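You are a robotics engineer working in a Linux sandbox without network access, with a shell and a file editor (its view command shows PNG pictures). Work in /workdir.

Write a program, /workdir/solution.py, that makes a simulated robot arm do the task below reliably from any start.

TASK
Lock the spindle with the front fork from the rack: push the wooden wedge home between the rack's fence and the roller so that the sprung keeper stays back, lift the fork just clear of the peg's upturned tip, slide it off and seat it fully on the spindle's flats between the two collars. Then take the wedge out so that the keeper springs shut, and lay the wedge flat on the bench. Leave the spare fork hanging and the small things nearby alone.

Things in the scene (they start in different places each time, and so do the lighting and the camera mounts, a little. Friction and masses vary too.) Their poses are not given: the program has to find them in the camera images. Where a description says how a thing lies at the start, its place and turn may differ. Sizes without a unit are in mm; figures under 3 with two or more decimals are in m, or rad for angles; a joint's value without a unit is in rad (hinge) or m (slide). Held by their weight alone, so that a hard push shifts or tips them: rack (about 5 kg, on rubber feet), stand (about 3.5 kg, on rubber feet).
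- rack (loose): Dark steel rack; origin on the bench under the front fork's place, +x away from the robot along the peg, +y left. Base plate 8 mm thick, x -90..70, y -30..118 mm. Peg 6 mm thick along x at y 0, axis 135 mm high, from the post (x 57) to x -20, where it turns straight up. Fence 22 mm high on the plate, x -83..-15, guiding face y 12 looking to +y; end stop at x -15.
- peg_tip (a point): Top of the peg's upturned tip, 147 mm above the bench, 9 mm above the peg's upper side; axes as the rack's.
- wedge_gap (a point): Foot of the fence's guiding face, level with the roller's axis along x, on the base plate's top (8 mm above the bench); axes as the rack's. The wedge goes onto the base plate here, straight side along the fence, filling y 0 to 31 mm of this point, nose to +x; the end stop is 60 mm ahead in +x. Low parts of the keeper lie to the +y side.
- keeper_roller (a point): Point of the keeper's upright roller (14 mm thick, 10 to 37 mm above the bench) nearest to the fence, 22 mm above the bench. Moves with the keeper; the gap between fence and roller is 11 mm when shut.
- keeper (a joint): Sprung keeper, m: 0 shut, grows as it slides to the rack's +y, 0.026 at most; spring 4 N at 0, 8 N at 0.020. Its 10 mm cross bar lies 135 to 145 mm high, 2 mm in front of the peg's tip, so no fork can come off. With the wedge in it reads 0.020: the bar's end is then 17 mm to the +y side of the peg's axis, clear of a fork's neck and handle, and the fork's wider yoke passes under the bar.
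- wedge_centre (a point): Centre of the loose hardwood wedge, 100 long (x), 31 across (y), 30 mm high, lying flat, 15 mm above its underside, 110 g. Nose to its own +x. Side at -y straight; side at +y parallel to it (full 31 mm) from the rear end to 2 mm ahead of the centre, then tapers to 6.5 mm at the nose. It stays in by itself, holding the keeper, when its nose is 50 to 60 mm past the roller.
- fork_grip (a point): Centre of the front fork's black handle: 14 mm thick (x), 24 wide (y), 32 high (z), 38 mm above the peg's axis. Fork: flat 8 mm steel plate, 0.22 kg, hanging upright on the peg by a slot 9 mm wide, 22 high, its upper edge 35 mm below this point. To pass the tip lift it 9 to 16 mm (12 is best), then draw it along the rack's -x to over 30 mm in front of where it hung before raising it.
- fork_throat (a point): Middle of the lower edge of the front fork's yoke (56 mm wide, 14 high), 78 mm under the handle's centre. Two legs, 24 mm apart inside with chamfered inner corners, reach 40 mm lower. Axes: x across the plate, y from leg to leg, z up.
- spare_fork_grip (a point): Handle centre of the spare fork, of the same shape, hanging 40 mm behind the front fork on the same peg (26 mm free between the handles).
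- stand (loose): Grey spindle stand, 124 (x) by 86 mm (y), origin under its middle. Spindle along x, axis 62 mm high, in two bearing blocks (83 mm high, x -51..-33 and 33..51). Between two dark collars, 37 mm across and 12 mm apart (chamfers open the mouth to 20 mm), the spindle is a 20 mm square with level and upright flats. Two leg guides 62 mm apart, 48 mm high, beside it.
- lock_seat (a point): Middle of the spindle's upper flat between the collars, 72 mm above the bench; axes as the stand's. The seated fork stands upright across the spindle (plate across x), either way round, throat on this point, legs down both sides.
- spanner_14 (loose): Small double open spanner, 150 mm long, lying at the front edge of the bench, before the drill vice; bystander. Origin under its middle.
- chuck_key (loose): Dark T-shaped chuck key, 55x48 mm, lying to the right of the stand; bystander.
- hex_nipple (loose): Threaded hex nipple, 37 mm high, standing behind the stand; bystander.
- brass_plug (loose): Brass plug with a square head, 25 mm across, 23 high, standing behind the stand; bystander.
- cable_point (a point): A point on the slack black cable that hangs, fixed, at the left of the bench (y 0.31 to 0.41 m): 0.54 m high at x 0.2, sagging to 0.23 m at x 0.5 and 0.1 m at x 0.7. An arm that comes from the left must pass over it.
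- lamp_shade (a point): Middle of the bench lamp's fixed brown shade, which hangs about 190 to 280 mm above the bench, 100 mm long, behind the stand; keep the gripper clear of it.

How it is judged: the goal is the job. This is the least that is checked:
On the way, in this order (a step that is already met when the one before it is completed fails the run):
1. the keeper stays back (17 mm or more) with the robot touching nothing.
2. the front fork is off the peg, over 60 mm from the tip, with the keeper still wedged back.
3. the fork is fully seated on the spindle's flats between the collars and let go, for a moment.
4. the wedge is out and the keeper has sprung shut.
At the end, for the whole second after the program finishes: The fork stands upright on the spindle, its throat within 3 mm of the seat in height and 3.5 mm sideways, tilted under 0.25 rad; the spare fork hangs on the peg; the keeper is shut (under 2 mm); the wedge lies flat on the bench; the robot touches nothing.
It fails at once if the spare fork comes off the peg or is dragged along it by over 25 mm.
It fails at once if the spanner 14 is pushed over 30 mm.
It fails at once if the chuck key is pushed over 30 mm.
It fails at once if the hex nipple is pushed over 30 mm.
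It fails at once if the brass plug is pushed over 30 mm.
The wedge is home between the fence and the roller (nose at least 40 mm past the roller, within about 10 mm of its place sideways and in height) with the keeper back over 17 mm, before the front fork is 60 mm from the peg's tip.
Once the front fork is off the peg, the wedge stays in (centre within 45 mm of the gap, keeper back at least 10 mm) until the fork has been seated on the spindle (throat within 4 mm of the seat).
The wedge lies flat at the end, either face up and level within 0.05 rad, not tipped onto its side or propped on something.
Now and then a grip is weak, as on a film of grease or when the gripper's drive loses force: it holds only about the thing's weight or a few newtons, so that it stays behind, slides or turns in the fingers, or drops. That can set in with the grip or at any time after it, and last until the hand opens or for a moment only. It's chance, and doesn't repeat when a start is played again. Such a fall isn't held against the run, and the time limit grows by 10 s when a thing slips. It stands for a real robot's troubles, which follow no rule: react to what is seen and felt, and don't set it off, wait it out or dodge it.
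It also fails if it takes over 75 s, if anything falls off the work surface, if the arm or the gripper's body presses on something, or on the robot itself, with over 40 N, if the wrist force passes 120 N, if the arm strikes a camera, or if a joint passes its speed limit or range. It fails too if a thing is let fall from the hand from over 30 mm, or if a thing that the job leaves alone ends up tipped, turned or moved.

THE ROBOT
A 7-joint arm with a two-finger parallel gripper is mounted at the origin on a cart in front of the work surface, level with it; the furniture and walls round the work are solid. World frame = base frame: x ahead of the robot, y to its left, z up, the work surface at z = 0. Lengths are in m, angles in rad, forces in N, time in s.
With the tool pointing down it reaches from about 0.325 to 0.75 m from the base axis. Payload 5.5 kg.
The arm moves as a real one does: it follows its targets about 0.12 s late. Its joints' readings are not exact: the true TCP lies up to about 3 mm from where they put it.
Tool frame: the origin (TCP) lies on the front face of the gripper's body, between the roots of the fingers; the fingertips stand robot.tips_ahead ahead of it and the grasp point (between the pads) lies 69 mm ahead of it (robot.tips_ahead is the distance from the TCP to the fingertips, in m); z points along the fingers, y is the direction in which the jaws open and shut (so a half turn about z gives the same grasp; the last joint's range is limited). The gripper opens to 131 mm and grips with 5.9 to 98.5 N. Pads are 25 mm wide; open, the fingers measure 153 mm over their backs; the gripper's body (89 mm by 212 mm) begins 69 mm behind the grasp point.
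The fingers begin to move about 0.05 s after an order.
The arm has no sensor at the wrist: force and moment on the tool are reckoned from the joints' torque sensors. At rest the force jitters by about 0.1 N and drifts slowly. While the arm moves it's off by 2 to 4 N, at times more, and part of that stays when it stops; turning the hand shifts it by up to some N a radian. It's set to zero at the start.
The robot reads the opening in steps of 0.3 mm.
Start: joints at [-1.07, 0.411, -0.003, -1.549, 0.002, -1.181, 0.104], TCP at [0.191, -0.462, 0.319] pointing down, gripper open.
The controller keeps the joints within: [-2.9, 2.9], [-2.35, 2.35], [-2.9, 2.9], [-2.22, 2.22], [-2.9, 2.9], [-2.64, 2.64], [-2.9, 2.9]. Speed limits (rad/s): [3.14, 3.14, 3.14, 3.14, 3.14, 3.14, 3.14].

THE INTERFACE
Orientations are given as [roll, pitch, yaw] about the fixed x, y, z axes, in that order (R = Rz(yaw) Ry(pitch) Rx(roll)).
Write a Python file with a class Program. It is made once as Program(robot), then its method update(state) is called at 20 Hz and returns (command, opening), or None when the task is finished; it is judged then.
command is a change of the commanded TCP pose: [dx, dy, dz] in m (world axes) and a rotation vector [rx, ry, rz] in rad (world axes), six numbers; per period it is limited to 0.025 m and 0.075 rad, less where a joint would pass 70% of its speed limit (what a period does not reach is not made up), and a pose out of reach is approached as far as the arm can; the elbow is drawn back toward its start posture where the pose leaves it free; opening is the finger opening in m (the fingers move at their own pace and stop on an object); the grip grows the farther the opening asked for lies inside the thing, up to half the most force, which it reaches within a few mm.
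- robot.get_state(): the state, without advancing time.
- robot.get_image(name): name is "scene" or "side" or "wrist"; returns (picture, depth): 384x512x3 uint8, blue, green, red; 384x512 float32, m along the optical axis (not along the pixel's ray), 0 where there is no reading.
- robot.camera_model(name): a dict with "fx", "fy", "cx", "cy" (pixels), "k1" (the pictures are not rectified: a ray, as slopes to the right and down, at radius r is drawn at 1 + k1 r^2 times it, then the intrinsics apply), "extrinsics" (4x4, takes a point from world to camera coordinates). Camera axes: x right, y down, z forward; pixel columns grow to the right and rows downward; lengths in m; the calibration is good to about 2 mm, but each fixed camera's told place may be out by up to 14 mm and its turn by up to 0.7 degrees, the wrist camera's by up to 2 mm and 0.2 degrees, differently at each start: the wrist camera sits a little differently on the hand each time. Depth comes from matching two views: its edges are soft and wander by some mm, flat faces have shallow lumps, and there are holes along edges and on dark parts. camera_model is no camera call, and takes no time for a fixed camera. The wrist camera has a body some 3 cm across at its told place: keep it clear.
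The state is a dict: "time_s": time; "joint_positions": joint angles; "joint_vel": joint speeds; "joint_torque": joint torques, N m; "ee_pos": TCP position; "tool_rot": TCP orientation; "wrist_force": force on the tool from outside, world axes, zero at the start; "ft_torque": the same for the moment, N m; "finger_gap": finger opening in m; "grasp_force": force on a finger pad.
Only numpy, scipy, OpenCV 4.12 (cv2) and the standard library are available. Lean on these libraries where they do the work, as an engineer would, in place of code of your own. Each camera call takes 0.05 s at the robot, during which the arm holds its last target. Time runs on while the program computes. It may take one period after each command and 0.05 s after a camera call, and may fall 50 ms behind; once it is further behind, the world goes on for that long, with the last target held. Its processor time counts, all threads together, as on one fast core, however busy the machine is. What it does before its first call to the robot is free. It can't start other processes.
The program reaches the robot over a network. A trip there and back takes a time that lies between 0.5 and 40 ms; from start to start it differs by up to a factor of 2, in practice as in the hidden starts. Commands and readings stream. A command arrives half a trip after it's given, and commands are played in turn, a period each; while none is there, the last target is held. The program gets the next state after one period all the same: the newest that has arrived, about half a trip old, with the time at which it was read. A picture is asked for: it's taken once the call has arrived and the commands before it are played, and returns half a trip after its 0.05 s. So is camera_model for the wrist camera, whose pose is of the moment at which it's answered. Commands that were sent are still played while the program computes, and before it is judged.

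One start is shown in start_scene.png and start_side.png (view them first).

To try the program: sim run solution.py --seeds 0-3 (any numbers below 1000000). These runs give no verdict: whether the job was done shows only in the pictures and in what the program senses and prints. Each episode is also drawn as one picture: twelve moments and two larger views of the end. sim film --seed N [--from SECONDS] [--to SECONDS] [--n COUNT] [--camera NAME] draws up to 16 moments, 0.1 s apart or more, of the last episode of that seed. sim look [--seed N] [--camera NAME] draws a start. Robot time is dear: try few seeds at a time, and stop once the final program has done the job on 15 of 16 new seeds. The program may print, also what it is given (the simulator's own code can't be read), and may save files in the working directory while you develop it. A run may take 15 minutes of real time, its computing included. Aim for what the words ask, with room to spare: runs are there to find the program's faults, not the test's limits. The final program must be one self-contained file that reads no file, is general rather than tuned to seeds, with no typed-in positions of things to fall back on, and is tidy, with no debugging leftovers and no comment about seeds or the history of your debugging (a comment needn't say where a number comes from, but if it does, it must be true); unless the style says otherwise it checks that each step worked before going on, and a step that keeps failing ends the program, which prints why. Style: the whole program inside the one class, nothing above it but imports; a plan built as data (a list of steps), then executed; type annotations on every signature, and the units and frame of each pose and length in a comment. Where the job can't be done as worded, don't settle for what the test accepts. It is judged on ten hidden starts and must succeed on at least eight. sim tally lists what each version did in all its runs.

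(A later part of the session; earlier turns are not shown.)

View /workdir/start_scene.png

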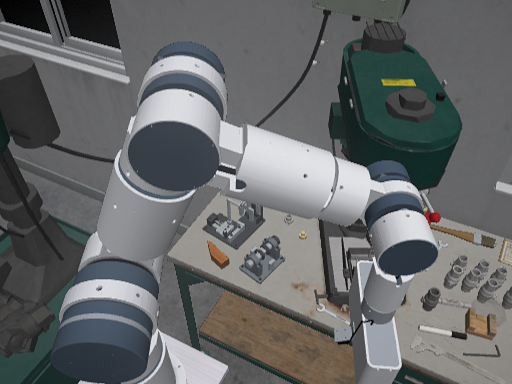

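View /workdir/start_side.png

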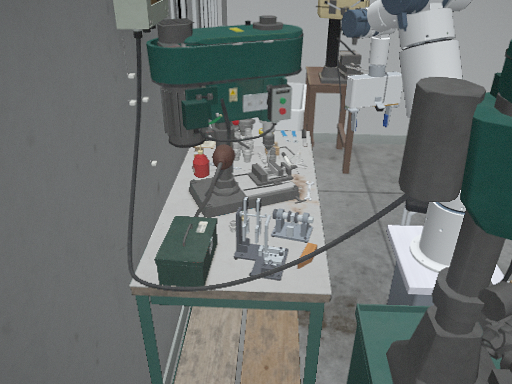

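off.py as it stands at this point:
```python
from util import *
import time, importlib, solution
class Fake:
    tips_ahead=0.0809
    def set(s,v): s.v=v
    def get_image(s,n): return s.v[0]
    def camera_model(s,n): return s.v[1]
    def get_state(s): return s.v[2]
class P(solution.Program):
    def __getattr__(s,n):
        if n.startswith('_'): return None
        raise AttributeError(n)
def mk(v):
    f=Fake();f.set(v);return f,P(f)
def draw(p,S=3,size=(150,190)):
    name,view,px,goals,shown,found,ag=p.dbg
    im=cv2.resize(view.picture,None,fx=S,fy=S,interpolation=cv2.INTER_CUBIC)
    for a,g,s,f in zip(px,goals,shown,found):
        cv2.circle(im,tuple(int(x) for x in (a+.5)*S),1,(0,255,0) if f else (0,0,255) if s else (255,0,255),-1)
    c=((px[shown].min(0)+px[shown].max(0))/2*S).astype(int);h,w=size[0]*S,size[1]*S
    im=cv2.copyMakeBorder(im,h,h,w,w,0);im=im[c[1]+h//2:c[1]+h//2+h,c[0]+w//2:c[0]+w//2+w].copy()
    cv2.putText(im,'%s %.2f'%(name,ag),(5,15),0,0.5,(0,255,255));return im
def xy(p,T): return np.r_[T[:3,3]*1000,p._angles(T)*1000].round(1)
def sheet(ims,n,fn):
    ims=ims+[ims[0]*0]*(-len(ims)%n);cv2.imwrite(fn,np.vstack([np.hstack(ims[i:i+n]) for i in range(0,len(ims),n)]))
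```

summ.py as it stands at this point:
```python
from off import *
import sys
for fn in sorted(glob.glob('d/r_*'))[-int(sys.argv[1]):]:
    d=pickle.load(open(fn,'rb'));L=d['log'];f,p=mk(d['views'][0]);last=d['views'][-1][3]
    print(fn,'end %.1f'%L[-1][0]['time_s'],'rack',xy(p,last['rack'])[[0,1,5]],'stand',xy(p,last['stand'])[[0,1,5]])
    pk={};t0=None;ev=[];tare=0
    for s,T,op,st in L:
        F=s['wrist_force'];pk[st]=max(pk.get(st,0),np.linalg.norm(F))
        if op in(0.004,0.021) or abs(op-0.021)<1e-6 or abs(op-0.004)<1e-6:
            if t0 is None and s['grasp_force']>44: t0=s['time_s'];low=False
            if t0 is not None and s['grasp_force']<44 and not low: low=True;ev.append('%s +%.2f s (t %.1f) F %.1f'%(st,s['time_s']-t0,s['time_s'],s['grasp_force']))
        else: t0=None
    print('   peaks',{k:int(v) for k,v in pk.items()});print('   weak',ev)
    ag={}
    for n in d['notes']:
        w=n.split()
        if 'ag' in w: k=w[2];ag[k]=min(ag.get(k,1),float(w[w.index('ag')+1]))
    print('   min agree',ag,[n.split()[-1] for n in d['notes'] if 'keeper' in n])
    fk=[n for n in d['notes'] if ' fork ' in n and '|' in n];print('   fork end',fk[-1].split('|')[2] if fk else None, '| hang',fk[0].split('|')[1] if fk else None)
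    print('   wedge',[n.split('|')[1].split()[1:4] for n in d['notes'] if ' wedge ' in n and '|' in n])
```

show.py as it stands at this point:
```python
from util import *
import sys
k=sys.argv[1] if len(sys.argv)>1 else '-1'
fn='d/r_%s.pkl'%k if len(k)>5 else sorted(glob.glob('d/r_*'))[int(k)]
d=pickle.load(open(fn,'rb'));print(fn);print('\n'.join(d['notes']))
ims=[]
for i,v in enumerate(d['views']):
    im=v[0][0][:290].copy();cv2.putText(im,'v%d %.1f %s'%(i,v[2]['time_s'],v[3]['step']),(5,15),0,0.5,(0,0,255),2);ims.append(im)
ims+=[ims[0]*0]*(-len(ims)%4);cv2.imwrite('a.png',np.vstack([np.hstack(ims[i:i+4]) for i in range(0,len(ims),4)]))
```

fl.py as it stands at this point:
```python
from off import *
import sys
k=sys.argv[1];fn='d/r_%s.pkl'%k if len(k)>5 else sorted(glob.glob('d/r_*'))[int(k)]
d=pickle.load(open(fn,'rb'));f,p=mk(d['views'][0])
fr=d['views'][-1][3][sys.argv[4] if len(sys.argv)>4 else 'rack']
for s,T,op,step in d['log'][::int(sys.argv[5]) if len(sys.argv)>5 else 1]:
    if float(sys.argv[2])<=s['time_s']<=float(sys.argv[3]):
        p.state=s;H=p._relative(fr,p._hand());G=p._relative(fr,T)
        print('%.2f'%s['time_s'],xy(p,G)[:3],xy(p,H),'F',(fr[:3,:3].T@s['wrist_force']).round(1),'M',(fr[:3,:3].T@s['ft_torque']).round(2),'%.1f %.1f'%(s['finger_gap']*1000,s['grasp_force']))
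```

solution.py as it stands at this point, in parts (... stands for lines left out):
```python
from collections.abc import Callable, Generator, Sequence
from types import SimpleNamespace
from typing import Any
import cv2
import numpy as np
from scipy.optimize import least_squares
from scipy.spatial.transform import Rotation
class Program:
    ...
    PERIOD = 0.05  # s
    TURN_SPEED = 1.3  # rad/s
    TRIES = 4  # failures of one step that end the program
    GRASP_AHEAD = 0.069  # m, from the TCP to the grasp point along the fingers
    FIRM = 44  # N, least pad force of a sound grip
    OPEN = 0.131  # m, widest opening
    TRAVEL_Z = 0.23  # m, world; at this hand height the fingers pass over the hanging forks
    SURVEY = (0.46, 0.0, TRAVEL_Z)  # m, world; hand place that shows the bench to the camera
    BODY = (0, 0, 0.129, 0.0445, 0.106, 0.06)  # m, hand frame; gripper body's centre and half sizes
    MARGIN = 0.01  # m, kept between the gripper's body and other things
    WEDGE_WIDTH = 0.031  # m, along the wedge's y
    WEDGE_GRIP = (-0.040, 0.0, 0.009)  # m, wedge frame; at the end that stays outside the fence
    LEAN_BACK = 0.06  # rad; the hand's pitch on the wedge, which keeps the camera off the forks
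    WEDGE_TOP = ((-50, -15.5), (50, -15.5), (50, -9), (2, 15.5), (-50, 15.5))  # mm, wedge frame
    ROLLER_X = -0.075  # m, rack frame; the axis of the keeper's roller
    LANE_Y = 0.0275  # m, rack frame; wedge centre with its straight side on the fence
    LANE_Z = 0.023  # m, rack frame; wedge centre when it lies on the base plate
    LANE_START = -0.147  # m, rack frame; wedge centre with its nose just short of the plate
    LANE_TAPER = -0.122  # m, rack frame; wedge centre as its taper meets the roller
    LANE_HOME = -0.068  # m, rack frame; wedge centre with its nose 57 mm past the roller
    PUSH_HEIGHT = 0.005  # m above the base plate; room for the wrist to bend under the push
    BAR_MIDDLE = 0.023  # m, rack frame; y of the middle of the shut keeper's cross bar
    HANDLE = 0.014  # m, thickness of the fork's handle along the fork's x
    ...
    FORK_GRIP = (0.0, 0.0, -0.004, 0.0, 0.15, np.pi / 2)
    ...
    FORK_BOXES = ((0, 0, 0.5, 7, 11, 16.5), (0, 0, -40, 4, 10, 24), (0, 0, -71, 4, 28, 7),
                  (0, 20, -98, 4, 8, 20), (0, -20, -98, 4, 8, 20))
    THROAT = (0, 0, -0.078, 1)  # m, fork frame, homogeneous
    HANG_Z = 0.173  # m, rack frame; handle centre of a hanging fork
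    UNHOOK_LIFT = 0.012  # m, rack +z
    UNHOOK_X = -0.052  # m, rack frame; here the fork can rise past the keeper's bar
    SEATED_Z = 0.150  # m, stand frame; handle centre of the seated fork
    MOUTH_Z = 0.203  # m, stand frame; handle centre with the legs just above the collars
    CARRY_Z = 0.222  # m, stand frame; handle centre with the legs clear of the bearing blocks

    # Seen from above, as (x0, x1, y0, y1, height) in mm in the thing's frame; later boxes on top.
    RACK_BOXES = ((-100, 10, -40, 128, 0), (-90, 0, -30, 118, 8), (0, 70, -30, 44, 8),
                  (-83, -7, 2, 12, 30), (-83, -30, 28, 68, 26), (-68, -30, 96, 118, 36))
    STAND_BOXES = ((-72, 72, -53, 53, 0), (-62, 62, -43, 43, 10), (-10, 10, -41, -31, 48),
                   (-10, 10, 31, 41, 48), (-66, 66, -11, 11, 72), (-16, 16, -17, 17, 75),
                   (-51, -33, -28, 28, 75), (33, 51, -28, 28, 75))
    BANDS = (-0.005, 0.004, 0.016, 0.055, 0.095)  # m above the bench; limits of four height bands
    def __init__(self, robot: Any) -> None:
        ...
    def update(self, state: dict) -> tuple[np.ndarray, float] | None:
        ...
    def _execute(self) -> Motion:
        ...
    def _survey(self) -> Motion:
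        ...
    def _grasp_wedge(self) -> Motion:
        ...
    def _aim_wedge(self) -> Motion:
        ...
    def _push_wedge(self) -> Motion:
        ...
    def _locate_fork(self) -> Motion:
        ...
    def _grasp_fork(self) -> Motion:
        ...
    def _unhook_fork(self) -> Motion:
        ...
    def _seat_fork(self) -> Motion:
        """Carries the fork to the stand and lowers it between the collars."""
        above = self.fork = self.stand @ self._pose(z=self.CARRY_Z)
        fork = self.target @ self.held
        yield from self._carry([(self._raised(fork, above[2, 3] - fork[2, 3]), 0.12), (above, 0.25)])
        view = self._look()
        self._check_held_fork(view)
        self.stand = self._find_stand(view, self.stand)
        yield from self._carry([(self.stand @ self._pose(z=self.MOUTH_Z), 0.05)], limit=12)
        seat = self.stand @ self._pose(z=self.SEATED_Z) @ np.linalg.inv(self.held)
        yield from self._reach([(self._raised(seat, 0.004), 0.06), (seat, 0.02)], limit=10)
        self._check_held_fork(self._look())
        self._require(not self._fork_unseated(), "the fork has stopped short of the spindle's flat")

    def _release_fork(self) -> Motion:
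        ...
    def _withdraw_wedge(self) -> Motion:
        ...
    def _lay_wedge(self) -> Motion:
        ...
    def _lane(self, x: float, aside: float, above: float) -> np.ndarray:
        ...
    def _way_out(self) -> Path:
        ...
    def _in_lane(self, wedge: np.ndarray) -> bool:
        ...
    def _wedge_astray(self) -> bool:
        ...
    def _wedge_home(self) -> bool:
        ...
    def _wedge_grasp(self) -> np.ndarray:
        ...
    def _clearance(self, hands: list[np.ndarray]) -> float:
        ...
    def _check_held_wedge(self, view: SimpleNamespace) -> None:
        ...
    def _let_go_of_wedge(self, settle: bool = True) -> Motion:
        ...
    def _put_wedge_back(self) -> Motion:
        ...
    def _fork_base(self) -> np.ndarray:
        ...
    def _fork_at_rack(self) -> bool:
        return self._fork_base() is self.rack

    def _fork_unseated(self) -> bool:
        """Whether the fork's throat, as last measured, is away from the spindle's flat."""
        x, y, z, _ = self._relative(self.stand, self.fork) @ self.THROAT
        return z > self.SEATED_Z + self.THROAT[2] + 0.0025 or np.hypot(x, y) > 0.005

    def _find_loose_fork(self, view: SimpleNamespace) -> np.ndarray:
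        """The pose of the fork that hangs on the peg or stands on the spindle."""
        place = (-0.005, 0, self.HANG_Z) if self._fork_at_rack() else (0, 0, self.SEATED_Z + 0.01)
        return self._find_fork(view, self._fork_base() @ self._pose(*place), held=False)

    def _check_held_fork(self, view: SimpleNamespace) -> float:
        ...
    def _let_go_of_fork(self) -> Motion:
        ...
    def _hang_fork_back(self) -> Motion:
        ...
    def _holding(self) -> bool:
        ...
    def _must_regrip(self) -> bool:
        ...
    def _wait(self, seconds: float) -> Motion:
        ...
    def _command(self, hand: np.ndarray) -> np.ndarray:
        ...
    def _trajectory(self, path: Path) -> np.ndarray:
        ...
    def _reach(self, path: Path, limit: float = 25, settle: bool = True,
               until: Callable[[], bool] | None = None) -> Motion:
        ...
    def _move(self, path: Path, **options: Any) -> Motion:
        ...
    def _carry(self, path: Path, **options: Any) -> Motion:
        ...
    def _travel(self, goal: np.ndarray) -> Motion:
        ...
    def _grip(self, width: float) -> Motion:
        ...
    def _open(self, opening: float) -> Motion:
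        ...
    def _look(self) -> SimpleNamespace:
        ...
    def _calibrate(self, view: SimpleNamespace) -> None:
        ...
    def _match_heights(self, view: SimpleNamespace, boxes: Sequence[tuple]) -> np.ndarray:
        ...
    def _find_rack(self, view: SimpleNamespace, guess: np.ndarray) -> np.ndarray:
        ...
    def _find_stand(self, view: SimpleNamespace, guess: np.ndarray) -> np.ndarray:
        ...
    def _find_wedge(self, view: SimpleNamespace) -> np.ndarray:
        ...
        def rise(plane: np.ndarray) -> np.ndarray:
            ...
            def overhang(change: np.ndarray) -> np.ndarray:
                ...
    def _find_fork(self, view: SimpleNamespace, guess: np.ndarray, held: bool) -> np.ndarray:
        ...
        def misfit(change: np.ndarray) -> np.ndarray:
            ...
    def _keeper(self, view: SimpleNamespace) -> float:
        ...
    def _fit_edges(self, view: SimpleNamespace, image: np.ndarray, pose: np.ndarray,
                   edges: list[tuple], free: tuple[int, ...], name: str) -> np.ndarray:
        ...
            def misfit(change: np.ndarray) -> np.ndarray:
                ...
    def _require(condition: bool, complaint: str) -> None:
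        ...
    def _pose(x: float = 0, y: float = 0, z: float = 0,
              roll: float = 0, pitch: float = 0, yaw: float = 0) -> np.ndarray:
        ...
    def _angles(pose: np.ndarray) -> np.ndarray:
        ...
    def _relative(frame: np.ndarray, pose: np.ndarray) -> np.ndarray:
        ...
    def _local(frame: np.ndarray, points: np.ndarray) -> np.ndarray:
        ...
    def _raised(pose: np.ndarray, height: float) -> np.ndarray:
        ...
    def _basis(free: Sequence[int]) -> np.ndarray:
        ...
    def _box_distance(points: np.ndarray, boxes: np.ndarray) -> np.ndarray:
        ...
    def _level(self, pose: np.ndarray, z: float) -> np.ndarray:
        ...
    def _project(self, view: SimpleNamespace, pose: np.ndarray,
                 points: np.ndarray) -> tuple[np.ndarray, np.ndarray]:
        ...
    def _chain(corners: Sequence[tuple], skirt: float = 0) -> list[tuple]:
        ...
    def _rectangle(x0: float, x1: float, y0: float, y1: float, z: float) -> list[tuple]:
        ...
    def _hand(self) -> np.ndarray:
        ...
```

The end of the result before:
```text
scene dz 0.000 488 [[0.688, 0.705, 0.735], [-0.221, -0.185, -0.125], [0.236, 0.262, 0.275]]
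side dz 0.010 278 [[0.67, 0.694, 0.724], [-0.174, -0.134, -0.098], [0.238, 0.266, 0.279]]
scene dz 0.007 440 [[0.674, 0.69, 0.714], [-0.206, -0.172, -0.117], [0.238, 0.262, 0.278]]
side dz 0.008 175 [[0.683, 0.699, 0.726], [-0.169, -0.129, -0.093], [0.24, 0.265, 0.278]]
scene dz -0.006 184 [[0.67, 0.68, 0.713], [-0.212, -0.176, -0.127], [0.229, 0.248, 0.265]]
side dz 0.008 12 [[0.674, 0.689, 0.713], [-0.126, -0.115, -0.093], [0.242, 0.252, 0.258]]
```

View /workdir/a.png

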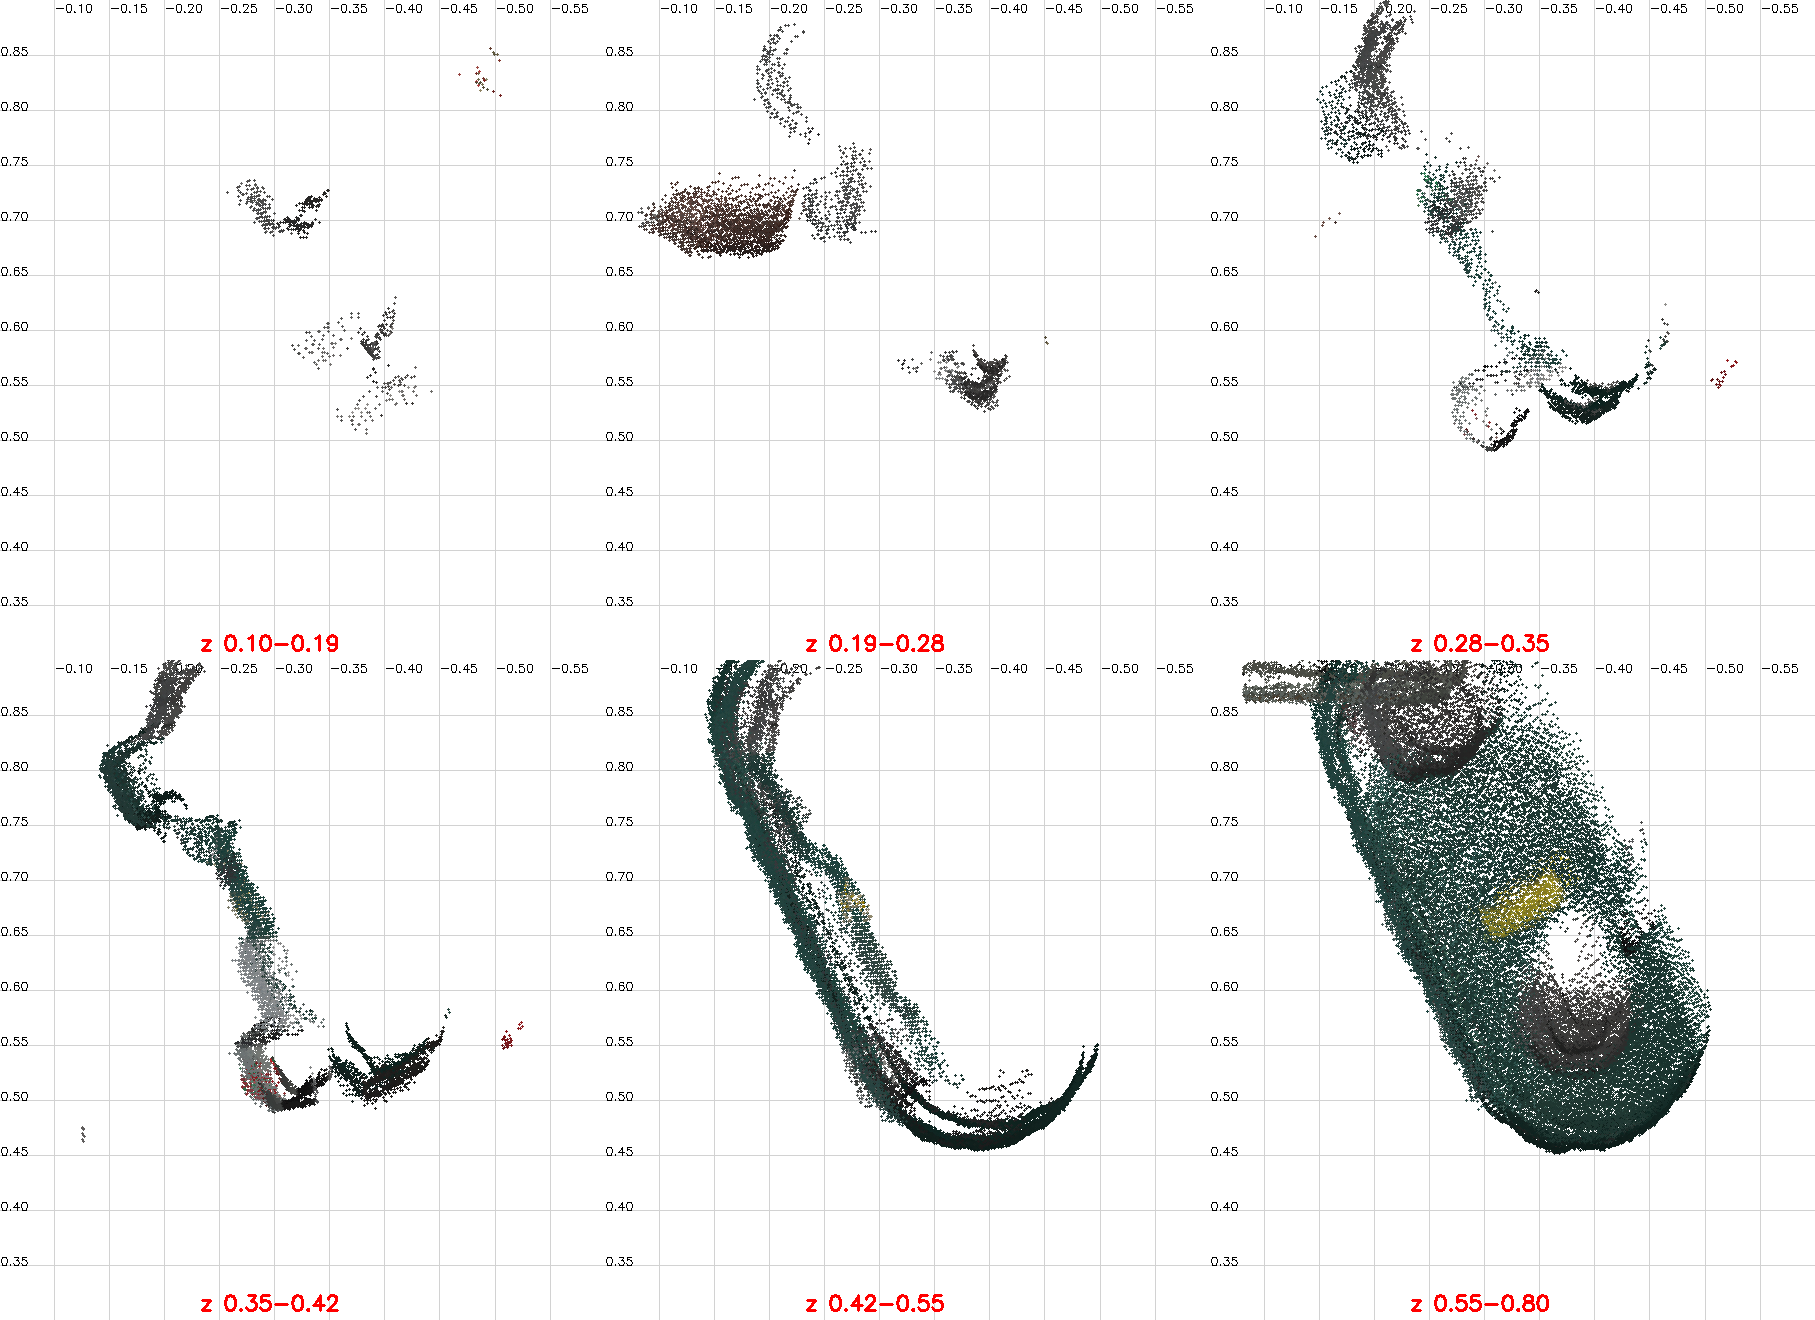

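```bash
cd /workdir && cp solution.py sol_v12.py && python3 - <<'EOF'
s=open('solution.py').read()
def rep(a,b):
    global s
    assert s.count(a)==1,(a,s.count(a))
    s=s.replace(a,b)
rep('''    CARRY_Z = 0.222  # m, stand frame; handle centre with the legs clear of the bearing blocks
''','''    CARRY_Z = 0.232  # m, stand frame; handle centre with the gripper's body above the lamp's shade
    PIVOT_Z = 0.064  # m, stand frame; about this height the fork can tilt between the collars
    MOST_TILT = 0.14  # rad; within the fork's free play between the collars
''')
rep('''        yield from self._carry([(self.stand @ self._pose(z=self.MOUTH_Z), 0.05)], limit=12)
        seat = self.stand @ self._pose(z=self.SEATED_Z) @ np.linalg.inv(self.held)
        yield from self._reach([(self._raised(seat, 0.004), 0.06), (seat, 0.02)], limit=10)
''','''        tilt = self._tilt_from_lamp(view)
        mouth, near, seat = (self.stand @ self._pose(z=self.PIVOT_Z, pitch=-tilt) @ self._pose(z=z - self.PIVOT_Z)
                             @ np.linalg.inv(self.held) for z in (self.MOUTH_Z, self.SEATED_Z + 0.004, self.SEATED_Z))
        speed = 0.025 if tilt > 0 else 0.06  # m/s
        yield from self._move([(mouth, speed)], limit=12)
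        yield from self._reach([(near, speed), (seat, 0.02)], limit=10)
''')
rep('''    def _find_loose_fork(''','''    def _tilt_from_lamp(self, view: SimpleNamespace) -> float:
        """How far the fork must tilt to the stand's -x to keep the gripper's body off the shade."""
        blue, green, red = cv2.split(view.picture)
        brown = cv2.erode(np.uint8((red > 1.25 * green) & (red > 1.25 * blue)), np.ones((7, 7))) > 0
        x, y, z = self._local(self.stand, view.points[brown]).T
        shade = x[(x > 0.05) & (np.abs(y - 0.015) < 0.055) & (z > 0.19) & (z < 0.28)]  # m, in line with the body
        if shade.size < 100:
            return 0.0
        lacking = self.BODY[4] + self.MARGIN - np.percentile(shade, 5)
        return float(np.clip(lacking / (self.SEATED_Z + self.GRASP_AHEAD - self.PIVOT_Z), 0, self.MOST_TILT))

    def _find_loose_fork(''')
open('solution.py','w').write(s)
EOF
cat > tl.py <<'EOF'
from off import *
import sys
for fn in sorted(glob.glob('d/r_*'))[-int(sys.argv[1]):]:
    d=pickle.load(open(fn,'rb'));V=d['views'];f,p=mk(V[0])
    for i,X in enumerate(V):
        if X[3]['step']=='seat fork':
            f.set(X);p.camera_shift=V[2][3]['shift'];v=p._look();p.stand=V[-1][3]['stand']
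            b,g,r=cv2.split(v.picture);br=cv2.erode(np.uint8((r>1.25*g)&(r>1.25*b)),np.ones((7,7)))>0
            x,y,z=p._local(p.stand,v.points[br]).T;ok=(x>.05)&(abs(y-.015)<.055)&(z>.19)&(z<.28)
            print(fn[-10:],i,xy(p,p.stand)[[0,1,5]],br.sum(),ok.sum(),np.percentile(x[ok],[0,1,5,50]).round(4) if ok.any() else '',p._tilt_from_lamp(v))
EOF
python3 tl.py 21; python3 mkdbg.py; sim run dbg.py --seeds 106; python3 tl.py 1; python3 summ.py 1; python3 show.py -1 | tail -32 | cut -c1-200
```

```text
395529.pkl 7 [ 512.  -126.   -79.9] 1876 353 [0.1645 0.1652 0.1657 0.1678] 0.0
395529.pkl 8 [ 512.  -126.   -79.9] 771 0  0.0
395529.pkl 9 [ 512.  -126.   -79.9] 1313 0  0.0
395570.pkl 7 [ 491.2 -167.6 -196.1] 0 0  0.0
395570.pkl 8 [ 491.2 -167.6 -196.1] 0 0  0.0
395570.pkl 9 [ 491.2 -167.6 -196.1] 0 0  0.0
395575.pkl 9 [ 515.2 -150.3  269.7] 6 6 [0.1794 0.1795 0.1795 0.1805] 0.0
395575.pkl 10 [ 515.2 -150.3  269.7] 0 0  0.0
395575.pkl 11 [ 515.2 -150.3  269.7] 0 0  0.0
395625.pkl 7 [ 527.5 -112.9  -29.9] 1701 0  0.0
395625.pkl 8 [ 527.5 -112.9  -29.9] 3140 0  0.0
395625.pkl 9 [ 527.5 -112.9  -29.9] 1977 0  0.0
572589.pkl 7 [ 461.4 -161.3  -53.1] 0 0  0.0
572589.pkl 8 [ 461.4 -161.3  -53.1] 0 0  0.0
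572595.pkl 9 [ 527.3 -134.8  200.5] 761 0  0.0
572595.pkl 10 [ 527.3 -134.8  200.5] 284 0  0.0
572630.pkl 8 [ 514.6 -129.9  169.9] 97 0  0.0
572630.pkl 9 [ 514.6 -129.9  169.9] 10 0  0.0
572693.pkl 7 [ 520.3 -184.8   31.1] 1215 863 [0.1536 0.1541 0.1545 0.1558] 0.0
572693.pkl 8 [ 520.3 -184.8   31.1] 0 0  0.0
607292.pkl 13 [ 493.4 -171.7  164.5] 19 15 [0.1823 0.1823 0.1823 0.1831] 0.0
607292.pkl 14 [ 493.4 -171.7  164.5] 0 0  0.0
608627.pkl 7 [ 519.6 -167.6  257.8] 305 250 [0.1605 0.162  0.1626 0.1651] 0.0
608627.pkl 8 [ 519.6 -167.6  257.8] 0 0  0.0
612055.pkl 7 [ 461.5 -130.8  170.4] 165 0  0.0
612055.pkl 8 [ 461.5 -130.8  170.4] 0 0  0.0
613291.pkl 7 [ 465.  -178.1  -32.1] 0 0  0.0
613291.pkl 8 [ 465.  -178.1  -32.1] 0 0  0.0
726232.pkl 8 [ 519.6 -167.5  259.9] 358 312 [0.1598 0.1608 0.162  0.165 ] 0.0
726232.pkl 9 [ 519.6 -167.5  259.9] 0 0  0.0
726253.pkl 7 [ 493.4 -171.7  165.5] 26 22 [0.182  0.182  0.182  0.1831] 0.0
726253.pkl 8 [ 493.4 -171.7  165.5] 0 0  0.0
726315.pkl 8 [ 527.4 -134.7  200.2] 791 0  0.0
726315.pkl 9 [ 527.4 -134.7  200.2] 337 0  0.0
796606.pkl 8 [ 527.4 -112.7  -30.2] 1782 0  0.0
796606.pkl 9 [ 527.4 -112.7  -30.2] 3236 0  0.0
843852.pkl 8 [ 461.7 -130.8  170.2] 209 0  0.0
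843852.pkl 9 [ 461.7 -130.8  170.2] 5 0  0.0
890574.pkl 11 [ 520.6 -184.8   30.5] 1407 1224 [0.1534 0.1539 0.1544 0.1558] 0.0
890574.pkl 12 [ 520.6 -184.8   30.5] 0 0  0.0
097932.pkl 7 [ 461.7 -130.8  169.4] 180 0  0.0
097932.pkl 8 [ 461.7 -130.8  169.4] 2 0  0.0
098003.pkl 7 [ 527.5 -112.8  -27.2] 1694 0  0.0
098003.pkl 8 [ 527.5 -112.8  -27.2] 3147 0  0.0
146367.pkl 10 [ 478.3 -136.8  -59.5] 0 0  0.0
146367.pkl 11 [ 478.3 -136.8  -59.5] 0 0  0.0
seed 106: ran (41.86 s, 0.6 s of it while the program computed)
  peaks (forces smoothed over 0.04 s; joint_speed as a share of its limit): {'wrist_N': 16.56, 'joint_speed': 0.42}
  printed:
    Done after 40.5 s.
    log 1799223677904
seed 106 drawn, picture: /workdir/pics/film_48_106.png
1 run
677904.pkl 7 [ 576.6 -174.3 -273.1] 19555 11834 [0.089  0.0902 0.0911 0.1065] 0.14
677904.pkl 8 [ 576.6 -174.3 -273.1] 204 109 [0.0982 0.0987 0.0992 0.1007] 0.10838116508597477
d/r_1799223677904.pkl end 40.4 rack [594.1  -7.6 -43. ] stand [ 576.6 -174.3 -273.1]
   peaks {'survey': 5, 'grasp wedge': 8, 'aim wedge': 5, 'push wedge home': 19, 'find fork': 7, 'grasp fork': 7, 'unhook fork': 6, 'seat fork': 13, 'release fork': 11, 'grasp wedge again': 7, 'withdraw wedge': 19, 'lay wedge down': 5}
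   weak []
   min agree {'finger': 0.79, 'rack': 0.81, 'stand': 0.91, 'wedge': 1, 'fork': 0.92} ['19.4', '-0.6']
   fork end  stand 3.2 -0.4 151.0 4.1 54.3 -0.0  | hang  rack 2.1 0.3 173.6 3.7 -7.7 0.0 
   wedge [['-151.8', '68.8', '14.6'], ['-152.5', '68.4', '14.2'], ['-146.5', '31.0', '27.4'], ['-67.1', '27.8', '23.2'], ['-67.6', '26.8', '23.4'], ['-146.6', '27.8', '28.1'], ['-145.0', '27.8', '14.8']]
2.8   v0 finger pads 462.3 -4.6 236.6 -0.6 -13.8 -0.7 ag 0.79 | rack 462.3 -4.6 236.6 -0.6 -13.8 -0.7 | stand 462.3 -4.6 236.6 -0.6 -13.8 -0.7 | hand 0.8 -1.2 0.8 -0.0 0.0 0.0
2.8   v1 rack 594.1 -7.9 1.0 0.0 0.0 -47.1 ag 0.87 | rack 594.1 -7.9 1.0 0.0 0.0 -47.1 | stand 594.1 -7.9 1.0 0.0 0.0 -47.1 | hand 129.3 -4.4 -236.6 -0.1 13.8 -46.3
2.8   v1 stand 576.5 -173.3 1.0 0.0 0.0 -275.5 ag 0.98 | rack -9.8 -166.0 0.0 0.0 0.0 -228.4 | stand 576.5 -173.3 1.0 0.0 0.0 -275.5 | hand 111.8 -169.8 -236.5 -3.2 13.4 -274.7
2.8   v1 wedge 445.7 68.0 15.6 17.1 -1.1 1377.3 ag 1.00 | rack -151.8 68.8 14.6 17.1 -1.1 1424.4 | stand -191.5 196.6 14.6 17.1 -1.1 1652.8 | hand -18.9 71.4 -219.9 30.7 1.0 1378.1
3.4 STEP grasp wedge
6.0   v2 wedge 445.0 67.5 15.2 -2.7 2.7 1376.8 ag 1.00 | rack -152.5 68.4 14.2 -2.7 2.7 1423.9 | stand -192.0 196.0 14.2 -2.7 2.7 1652.3 | hand 36.2 1.0 -51.6 -1.3 63.0 -0.4
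7.8 STEP aim wedge
10.4   v3 rack 593.1 -9.0 1.3 0.0 0.0 -44.7 ag 0.85 | rack -0.9 -1.1 0.3 0.0 0.0 2.4 | stand -28.7 162.7 0.3 0.0 0.0 230.8 | hand 183.5 -30.4 -47.7 0.6 62.1 2.6
10.4   v3 wedge 448.1 28.5 28.7 7.5 0.1 -44.0 ag 1.00 | rack -146.5 31.0 27.4 7.5 0.1 0.7 | stand -178.4 159.3 27.8 7.5 0.1 231.6 | hand 38.9 0.2 -11.3 8.2 62.1 3.3
10.4 STEP push wedge home
14.7   v4 rack 593.5 -8.7 1.0 0.0 0.0 -45.6 ag 0.82 | rack 0.4 0.2 -0.3 0.0 0.0 -0.9 | stand -28.4 163.0 0.0 0.0 0.0 229.9 | hand 109.6 -27.1 -79.7 0.9 60.5 1.9
14.7   v4 wedge 527.7 22.1 24.2 -1.8 -3.9 -43.8 ag 1.00 | rack -67.1 27.8 23.2 -1.8 -3.9 1.8 | stand -100.1 174.8 23.2 -1.8 -3.9 231.7 | hand 43.9 0.6 -52.4 -0.7 56.5 3.7
14.7   keeper 19.4
14.7 STEP find fork
17.5   v5 rack 594.1 -7.6 0.5 0.0 0.0 -43.0 ag 0.81 | rack 0.5 1.2 -0.5 0.0 0.0 2.6 | stand -28.1 164.3 -0.5 0.0 0.0 232.5 | hand 35.3 -0.6 -223.8 151.0 -0.3 -1568.8
17.5   v5 fork 596.2 -7.4 174.1 3.7 -7.7 -43.0 ag 0.94 | rack 2.1 0.3 173.6 3.7 -7.7 0.0 | stand -26.2 165.0 173.1 3.7 -7.7 232.5 | hand 9.5 -2.6 -52.2 154.7 -7.9 -1569.9
17.5 STEP grasp fork
19.4 STEP unhook fork
20.6   v6 fork 595.9 -7.4 186.0 4.2 0.6 -43.0 ag 0.96 | rack 1.8 0.2 185.5 4.2 0.6 0.1 | stand -26.5 164.9 185.0 4.2 0.6 232.6 | hand -0.7 0.2 4.3 154.5 0.0 -1570.8
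21.9 STEP seat fork
24.2   v7 fork 577.7 -173.6 233.1 1.9 -1.8 -275.2 ag 0.92 | rack -9.3 -166.5 232.7 1.9 -1.8 -232.1 | stand 1.2 0.1 232.2 1.9 -1.8 0.4 | hand -0.9 0.2 4.2 156.1 -0.0 -1570.8
24.2   v7 stand 576.6 -174.3 0.6 0.0 0.0 -273.1 ag 0.91 | rack -10.3 -167.4 0.1 0.0 0.0 -230.0 | stand 0.4 -0.9 -0.4 0.0 0.0 2.5 | hand 33.8 1.4 -225.8 154.2 1.5 -1568.4
29.1   v8 fork 564.9 -171.1 150.8 -1.9 -140.3 -272.6 ag 0.94 | rack -22.1 -164.6 150.3 -1.9 -140.3 -229.5 | stand -12.1 -0.0 150.2 -1.9 -140.3 0.5 | hand -0.9 0.2 4.3 155.3 0.0 -1570.8
29.1 STEP release fork
30.6   v9 fork 579.6 -175.6 151.5 4.1 54.3 -273.1 ag 0.93 | rack -7.3 -168.5 151.1 4.1 54.3 -230.0 | stand 3.2 -0.4 151.0 4.1 54.3 -0.0 | hand 9.8 -6.1 -63.4 164.7 190.7 -1540.3
30.6 STEP grasp wedge again
33.5   v10 wedge 527.7 22.1 23.9 1.6 -3.4 -41.8 ag 1.00 | rack -67.6 26.8 23.4 1.6 -3.4 1.2 | stand -100.1 176.0 23.3 1.6 -3.4 231.3 | hand 38.0 0.2 -50.1 2.6 53.6 2.0
34.9 STEP withdraw wedge
36.8   v11 wedge 448.8 26.5 28.5 -1.1 -4.3 -43.5 ag 1.00 | rack -146.6 27.8 28.1 -1.1 -4.3 -0.4 | stand -177.2 158.9 28.0 -1.1 -4.3 229.6 | hand 39.6 -0.1 -10.8 -1.2 55.9 -1.7
36.8 STEP lay wedge down
40.5   v12 wedge 450.4 26.5 15.2 -11.9 5.6 -40.7 ag 1.00 | rack -145.0 27.8 14.8 -11.9 5.6 2.3 | stand -175.7 159.3 14.7 -11.9 5.6 232.4 | hand -14.2 0.6 -187.7 -11.0 4.2 2.5
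40.5   keeper -0.6
```

```bash
cd /workdir && python3 fl.py -1 24 31.5 stand 3 | cut -c1-170; sim film --seed 106 --from 28.8 --to 32.1 --n 12 --camera wrist
```

```bash
cd /workdir && python3 - <<'EOF'
import cv2,glob,os,numpy as np
a=cv2.imread('pics/film_48_106.png')[675:];b=cv2.imread(max(glob.glob('pics/part_*106.png'),key=os.path.getmtime))
b=cv2.resize(b,(1200,int(b.shape[0]*1200/b.shape[1])));cv2.imwrite('a.png',np.vstack([b,a]))
EOF
```

View /workdir/a.png

```text
24.00 [ -0.2   1.  228. ] [   0.7    1.3  228.4   -1.7  154.2 1568.8] F [-0.9 -4.5  1.2] M [-0.31  0.01 -0.2 ] 13.7 49.1
24.26 [ -0.3   1.  227.9] [   0.3    1.2  227.6   -0.   154.4 1568.6] F [-1.2 -5.1 -0.4] M [-0.18  0.05 -0.26] 13.7 49.1
24.41 [ -1.1   0.9 226.6] [  -0.8    0.9  226.8    2.2  155.2 1568.5] F [ 0.6 -6.8  0.9] M [-0.37 -0.09 -0.09] 13.7 49.1
24.56 [ -2.8   0.9 223.7] [  -2.2    0.9  223.4    0.6  154.3 1568.3] F [-1.1 -5.1 -0.1] M [-0.25  0.05 -0.24] 13.7 49.1
24.71 [ -4.8   0.8 220.5] [  -2.7    1.4  222.1  -15.5  153.1 1567.4] F [-0.1 -4.3  0.2] M [-0.15 -0.   -0.12] 13.7 49.1
24.86 [ -6.7   0.7 217.3] [  -4.4   -0.   220.7  -32.7  156.1 1564.5] F [ 0.2 -3.5  1.4] M [-0.28 -0.   -0.04] 13.7 49.1
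25.01 [ -8.6   0.6 214.1] [  -6.2    0.1  217.9  -48.3  157.1 1563.3] F [ 2.1 -4.   0.6] M [-0.22 -0.07  0.17] 13.7 49.1
25.16 [-10.5   0.6 210.9] [  -8.3    0.5  214.5  -63.1  155.7 1560.5] F [ 0.5 -3.3  1.6] M [-0.29  0.02 -0.  ] 13.7 49.1
25.31 [-12.5   0.5 207.7] [ -10.3    0.5  211.3  -78.   155.2 1558.1] F [ 1.  -5.1  0.4] M [-0.23  0.04  0.  ] 13.7 49.1
25.46 [-14.4   0.4 204.5] [ -12.2    0.5  208.1  -93.   155.  1555.9] F [ 0.8 -5.6 -0.3] M [-0.17  0.1  -0.02] 13.7 49.1
25.61 [-16.3   0.3 201.3] [ -14.2    0.5  204.8 -107.9  154.8 1553.7] F [-0.1 -4.7  1.8] M [-0.39  0.1  -0.15] 13.7 49.1
25.76 [-17.9   0.3 198.6] [ -16.2    0.5  201.6 -122.5  154.4 1551.4] F [ 0.4 -4.6 -0. ] M [-0.14  0.16 -0.06] 13.7 49.1
25.91 [-18.6   0.2 197.5] [ -18.     0.5  198.9 -134.5  154.2 1549.6] F [-0.5 -4.5  0.3] M [-0.2   0.22 -0.18] 13.7 49.1
26.06 [-18.6   0.2 197.4] [ -18.8    0.6  197.6 -140.3  153.9 1548.7] F [-0.3 -4.5  1.1] M [-0.3   0.2  -0.15] 13.7 49.1
26.21 [-18.6   0.2 197.4] [ -18.7    0.6  197.3 -141.6  153.6 1548.3] F [-0.2 -4.3  0.7] M [-0.23  0.21 -0.15] 13.7 49.1
26.36 [-18.5   0.2 196.5] [ -18.7    0.6  197.3 -141.9  153.6 1548.1] F [-0.7 -4.   0.4] M [-0.17  0.24 -0.19] 13.7 49.1
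26.51 [-18.1   0.2 193.7] [ -18.4    0.6  197.1 -143.   153.3 1547.8] F [-1.2 -4.5  0. ] M [-0.14  0.29 -0.27] 13.7 49.1
26.66 [-17.6   0.2 190. ] [ -17.6    0.7  196.5 -146.4  152.1 1547.1] F [-1.6 -5.6  0.2] M [-0.22  0.32 -0.37] 13.7 49.1
26.81 [-17.1   0.2 186.3] [ -17.1    0.8  192.6 -145.8  152.3 1547.4] F [-1.6 -5.3  0.4] M [-0.23  0.31 -0.36] 13.7 49.1
26.96 [-16.5   0.2 182.6] [ -17.     0.6  187.2 -142.9  153.7 1548.6] F [-0.5 -3.7  0.6] M [-0.17  0.23 -0.15] 13.7 49.1
27.11 [-16.    0.2 178.8] [ -16.6    0.5  183.1 -142.2  154.3 1548.8] F [-0.1 -3.8  2.2] M [-0.39  0.15 -0.11] 13.7 49.1
27.26 [-15.5   0.2 175.1] [ -16.     0.4  179.3 -142.1  154.5 1548.8] F [ 0.4 -3.6  2.2] M [-0.38  0.13 -0.07] 13.7 49.1
27.41 [-15.    0.2 171.4] [ -15.5    0.3  175.5 -141.8  154.6 1548.9] F [ 0.6 -5.1  2.3] M [-0.48  0.12 -0.07] 13.7 49.1
27.56 [-14.5   0.2 167.7] [ -15.     0.3  171.7 -141.8  154.7 1548.9] F [-0.8 -4.1  2.3] M [-0.39  0.19 -0.21] 13.7 49.1
27.71 [-13.9   0.2 164. ] [ -14.5    0.3  168.  -141.8  154.6 1548.8] F [ 0.7 -3.8  2. ] M [-0.34  0.12 -0.01] 13.7 49.1
27.86 [-13.4   0.2 160.3] [ -14.     0.3  164.3 -141.7  154.7 1548.8] F [ 0.1 -4.6  1.9] M [-0.39  0.2  -0.11] 13.7 49.1
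28.01 [-12.9   0.2 156.6] [ -13.4    0.3  160.6 -141.8  154.6 1548.9] F [-0.1 -5.4  0.7] M [-0.26  0.21 -0.17] 13.7 49.1
28.16 [-12.4   0.2 152.9] [ -13.     0.3  156.9 -141.6  154.7 1548.9] F [-0.4 -2.4  0.3] M [-0.04  0.29 -0.07] 13.7 49.1
28.31 [-11.9   0.2 149.3] [ -12.5    0.4  153.1 -141.6  154.6 1549. ] F [ 0.2 -3.2  1.3] M [-0.2   0.24 -0.03] 13.7 49.1
28.46 [-11.5   0.2 146.4] [ -12.     0.3  149.6 -141.6  154.7 1548.9] F [ 0.7 -5.   1.4] M [-0.34  0.2  -0.01] 13.7 49.1
28.61 [-11.3   0.2 145.1] [ -11.6    0.3  146.6 -141.5  154.7 1549. ] F [ 0.4 -5.6  1.3] M [-0.36  0.21 -0.09] 13.7 49.1
28.76 [-11.3   0.1 145.9] [ -11.3    0.1  145.9 -141.8  155.2 1548.9] F [-4.  -2.5 12.6] M [-0.3   0.95 -0.22] 13.7 49.1
28.91 [-11.3   0.1 145.9] [ -11.3    0.2  145.9 -141.9  155.4 1549. ] F [-4.1 -2.8 11.7] M [-0.31  0.91 -0.24] 13.7 49.1
29.06 [-11.3   0.1 145.9] [ -11.3    0.2  145.9 -142.   155.7 1549.1] F [-3.5 -2.7 10.6] M [-0.23  0.84 -0.2 ] 13.7 49.1
29.27 [-11.3   0.1 145.9] [ -11.4    0.   145.6 -141.9  155.8 1549. ] F [-0.7 -4.8  2.2] M [-0.32  0.19 -0.16] 28.2 0.0
29.42 [-11.3   0.1 146.7] [ -11.2    0.1  145.7 -142.2  155.7 1549. ] F [-0.9 -3.7  2.3] M [-0.25  0.17 -0.23] 52.1 0.0
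29.57 [-11.3   0.1 155.9] [ -11.4    0.   145.7 -141.9  155.8 1548.9] F [ 0.1 -3.1  1.9] M [-0.16  0.11 -0.1 ] 54.0 0.0
29.72 [-11.3   0.1 175.9] [ -15.4   -1.3  149.5 -130.   160.1 1550.4] F [-1.3 -3.3 -1.1] M [ 0.01  0.3  -0.19] 54.0 0.0
29.87 [-11.3   0.1 197.7] [ -12.3   -2.2  173.  -139.6  162.  1549. ] F [ 1.4 -3.7  0.1] M [0.12 0.14 0.06] 54.0 0.0
30.02 [-11.3   0.1 211.6] [ -11.8   -2.6  195.6 -142.4  162.6 1548.4] F [-1.2 -6.2  0.7] M [-0.08  0.25 -0.33] 54.0 0.0
30.17 [-11.3   0.1 214.4] [ -11.3   -1.2  210.4 -143.7  159.3 1548.4] F [ 0.3 -5.2  1.1] M [-0.05  0.17 -0.13] 54.0 0.0
30.32 [-11.3   0.1 214.4] [ -11.6   -0.5  213.8 -142.   157.3 1548.8] F [ 0.2 -6.5  0.9] M [-0.18  0.17 -0.16] 54.0 0.0
30.47 [-11.3   0.1 214.4] [ -11.8   -0.4  213.6 -140.5  156.6 1548.8] F [-0.4 -4.9  2.3] M [-0.29  0.14 -0.17] 54.0 0.0
30.68 [-12.    1.1 217.7] [ -11.6   -0.1  214.2 -141.3  155.8 1548.9] F [ 0.5 -6.   2.2] M [-0.35  0.11 -0.13] 51.0 0.0
30.82 [-19.1  10.3 226.1] [ -12.7    0.2  217.2 -139.4  154.1 1538.1] F [ 1.  -5.5 -0.3] M [-0.05  0.14 -0.04] 49.0 0.0
30.98 [-33.8  29.5 229.4] [ -18.2    9.6  224.5 -133.2  139.7 1469.9] F [-0.1 -4.7  0.4] M [-0.04  0.16 -0.15] 49.0 0.0
31.12 [-50.1  50.7 229.4] [ -31.2   28.7  228.6 -118.7  115.3 1333.6] F [-1.  -5.   2.4] M [-0.35  0.18 -0.14] 49.0 0.0
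31.27 [-66.3  72.  229.4] [ -47.3   50.2  228.8  -99.9   88.6 1171. ] F [-0.  -6.1  0.4] M [-0.23  0.09  0.1 ] 49.0 0.0
31.43 [-82.6  93.3 229.4] [ -61.8   72.   229.8  -83.5   59.6 1003.5] F [-0.7 -6.1  1.2] M [-0.37  0.16  0.17] 49.0 0.0
picture: /workdir/pics/part_2_106.png
```

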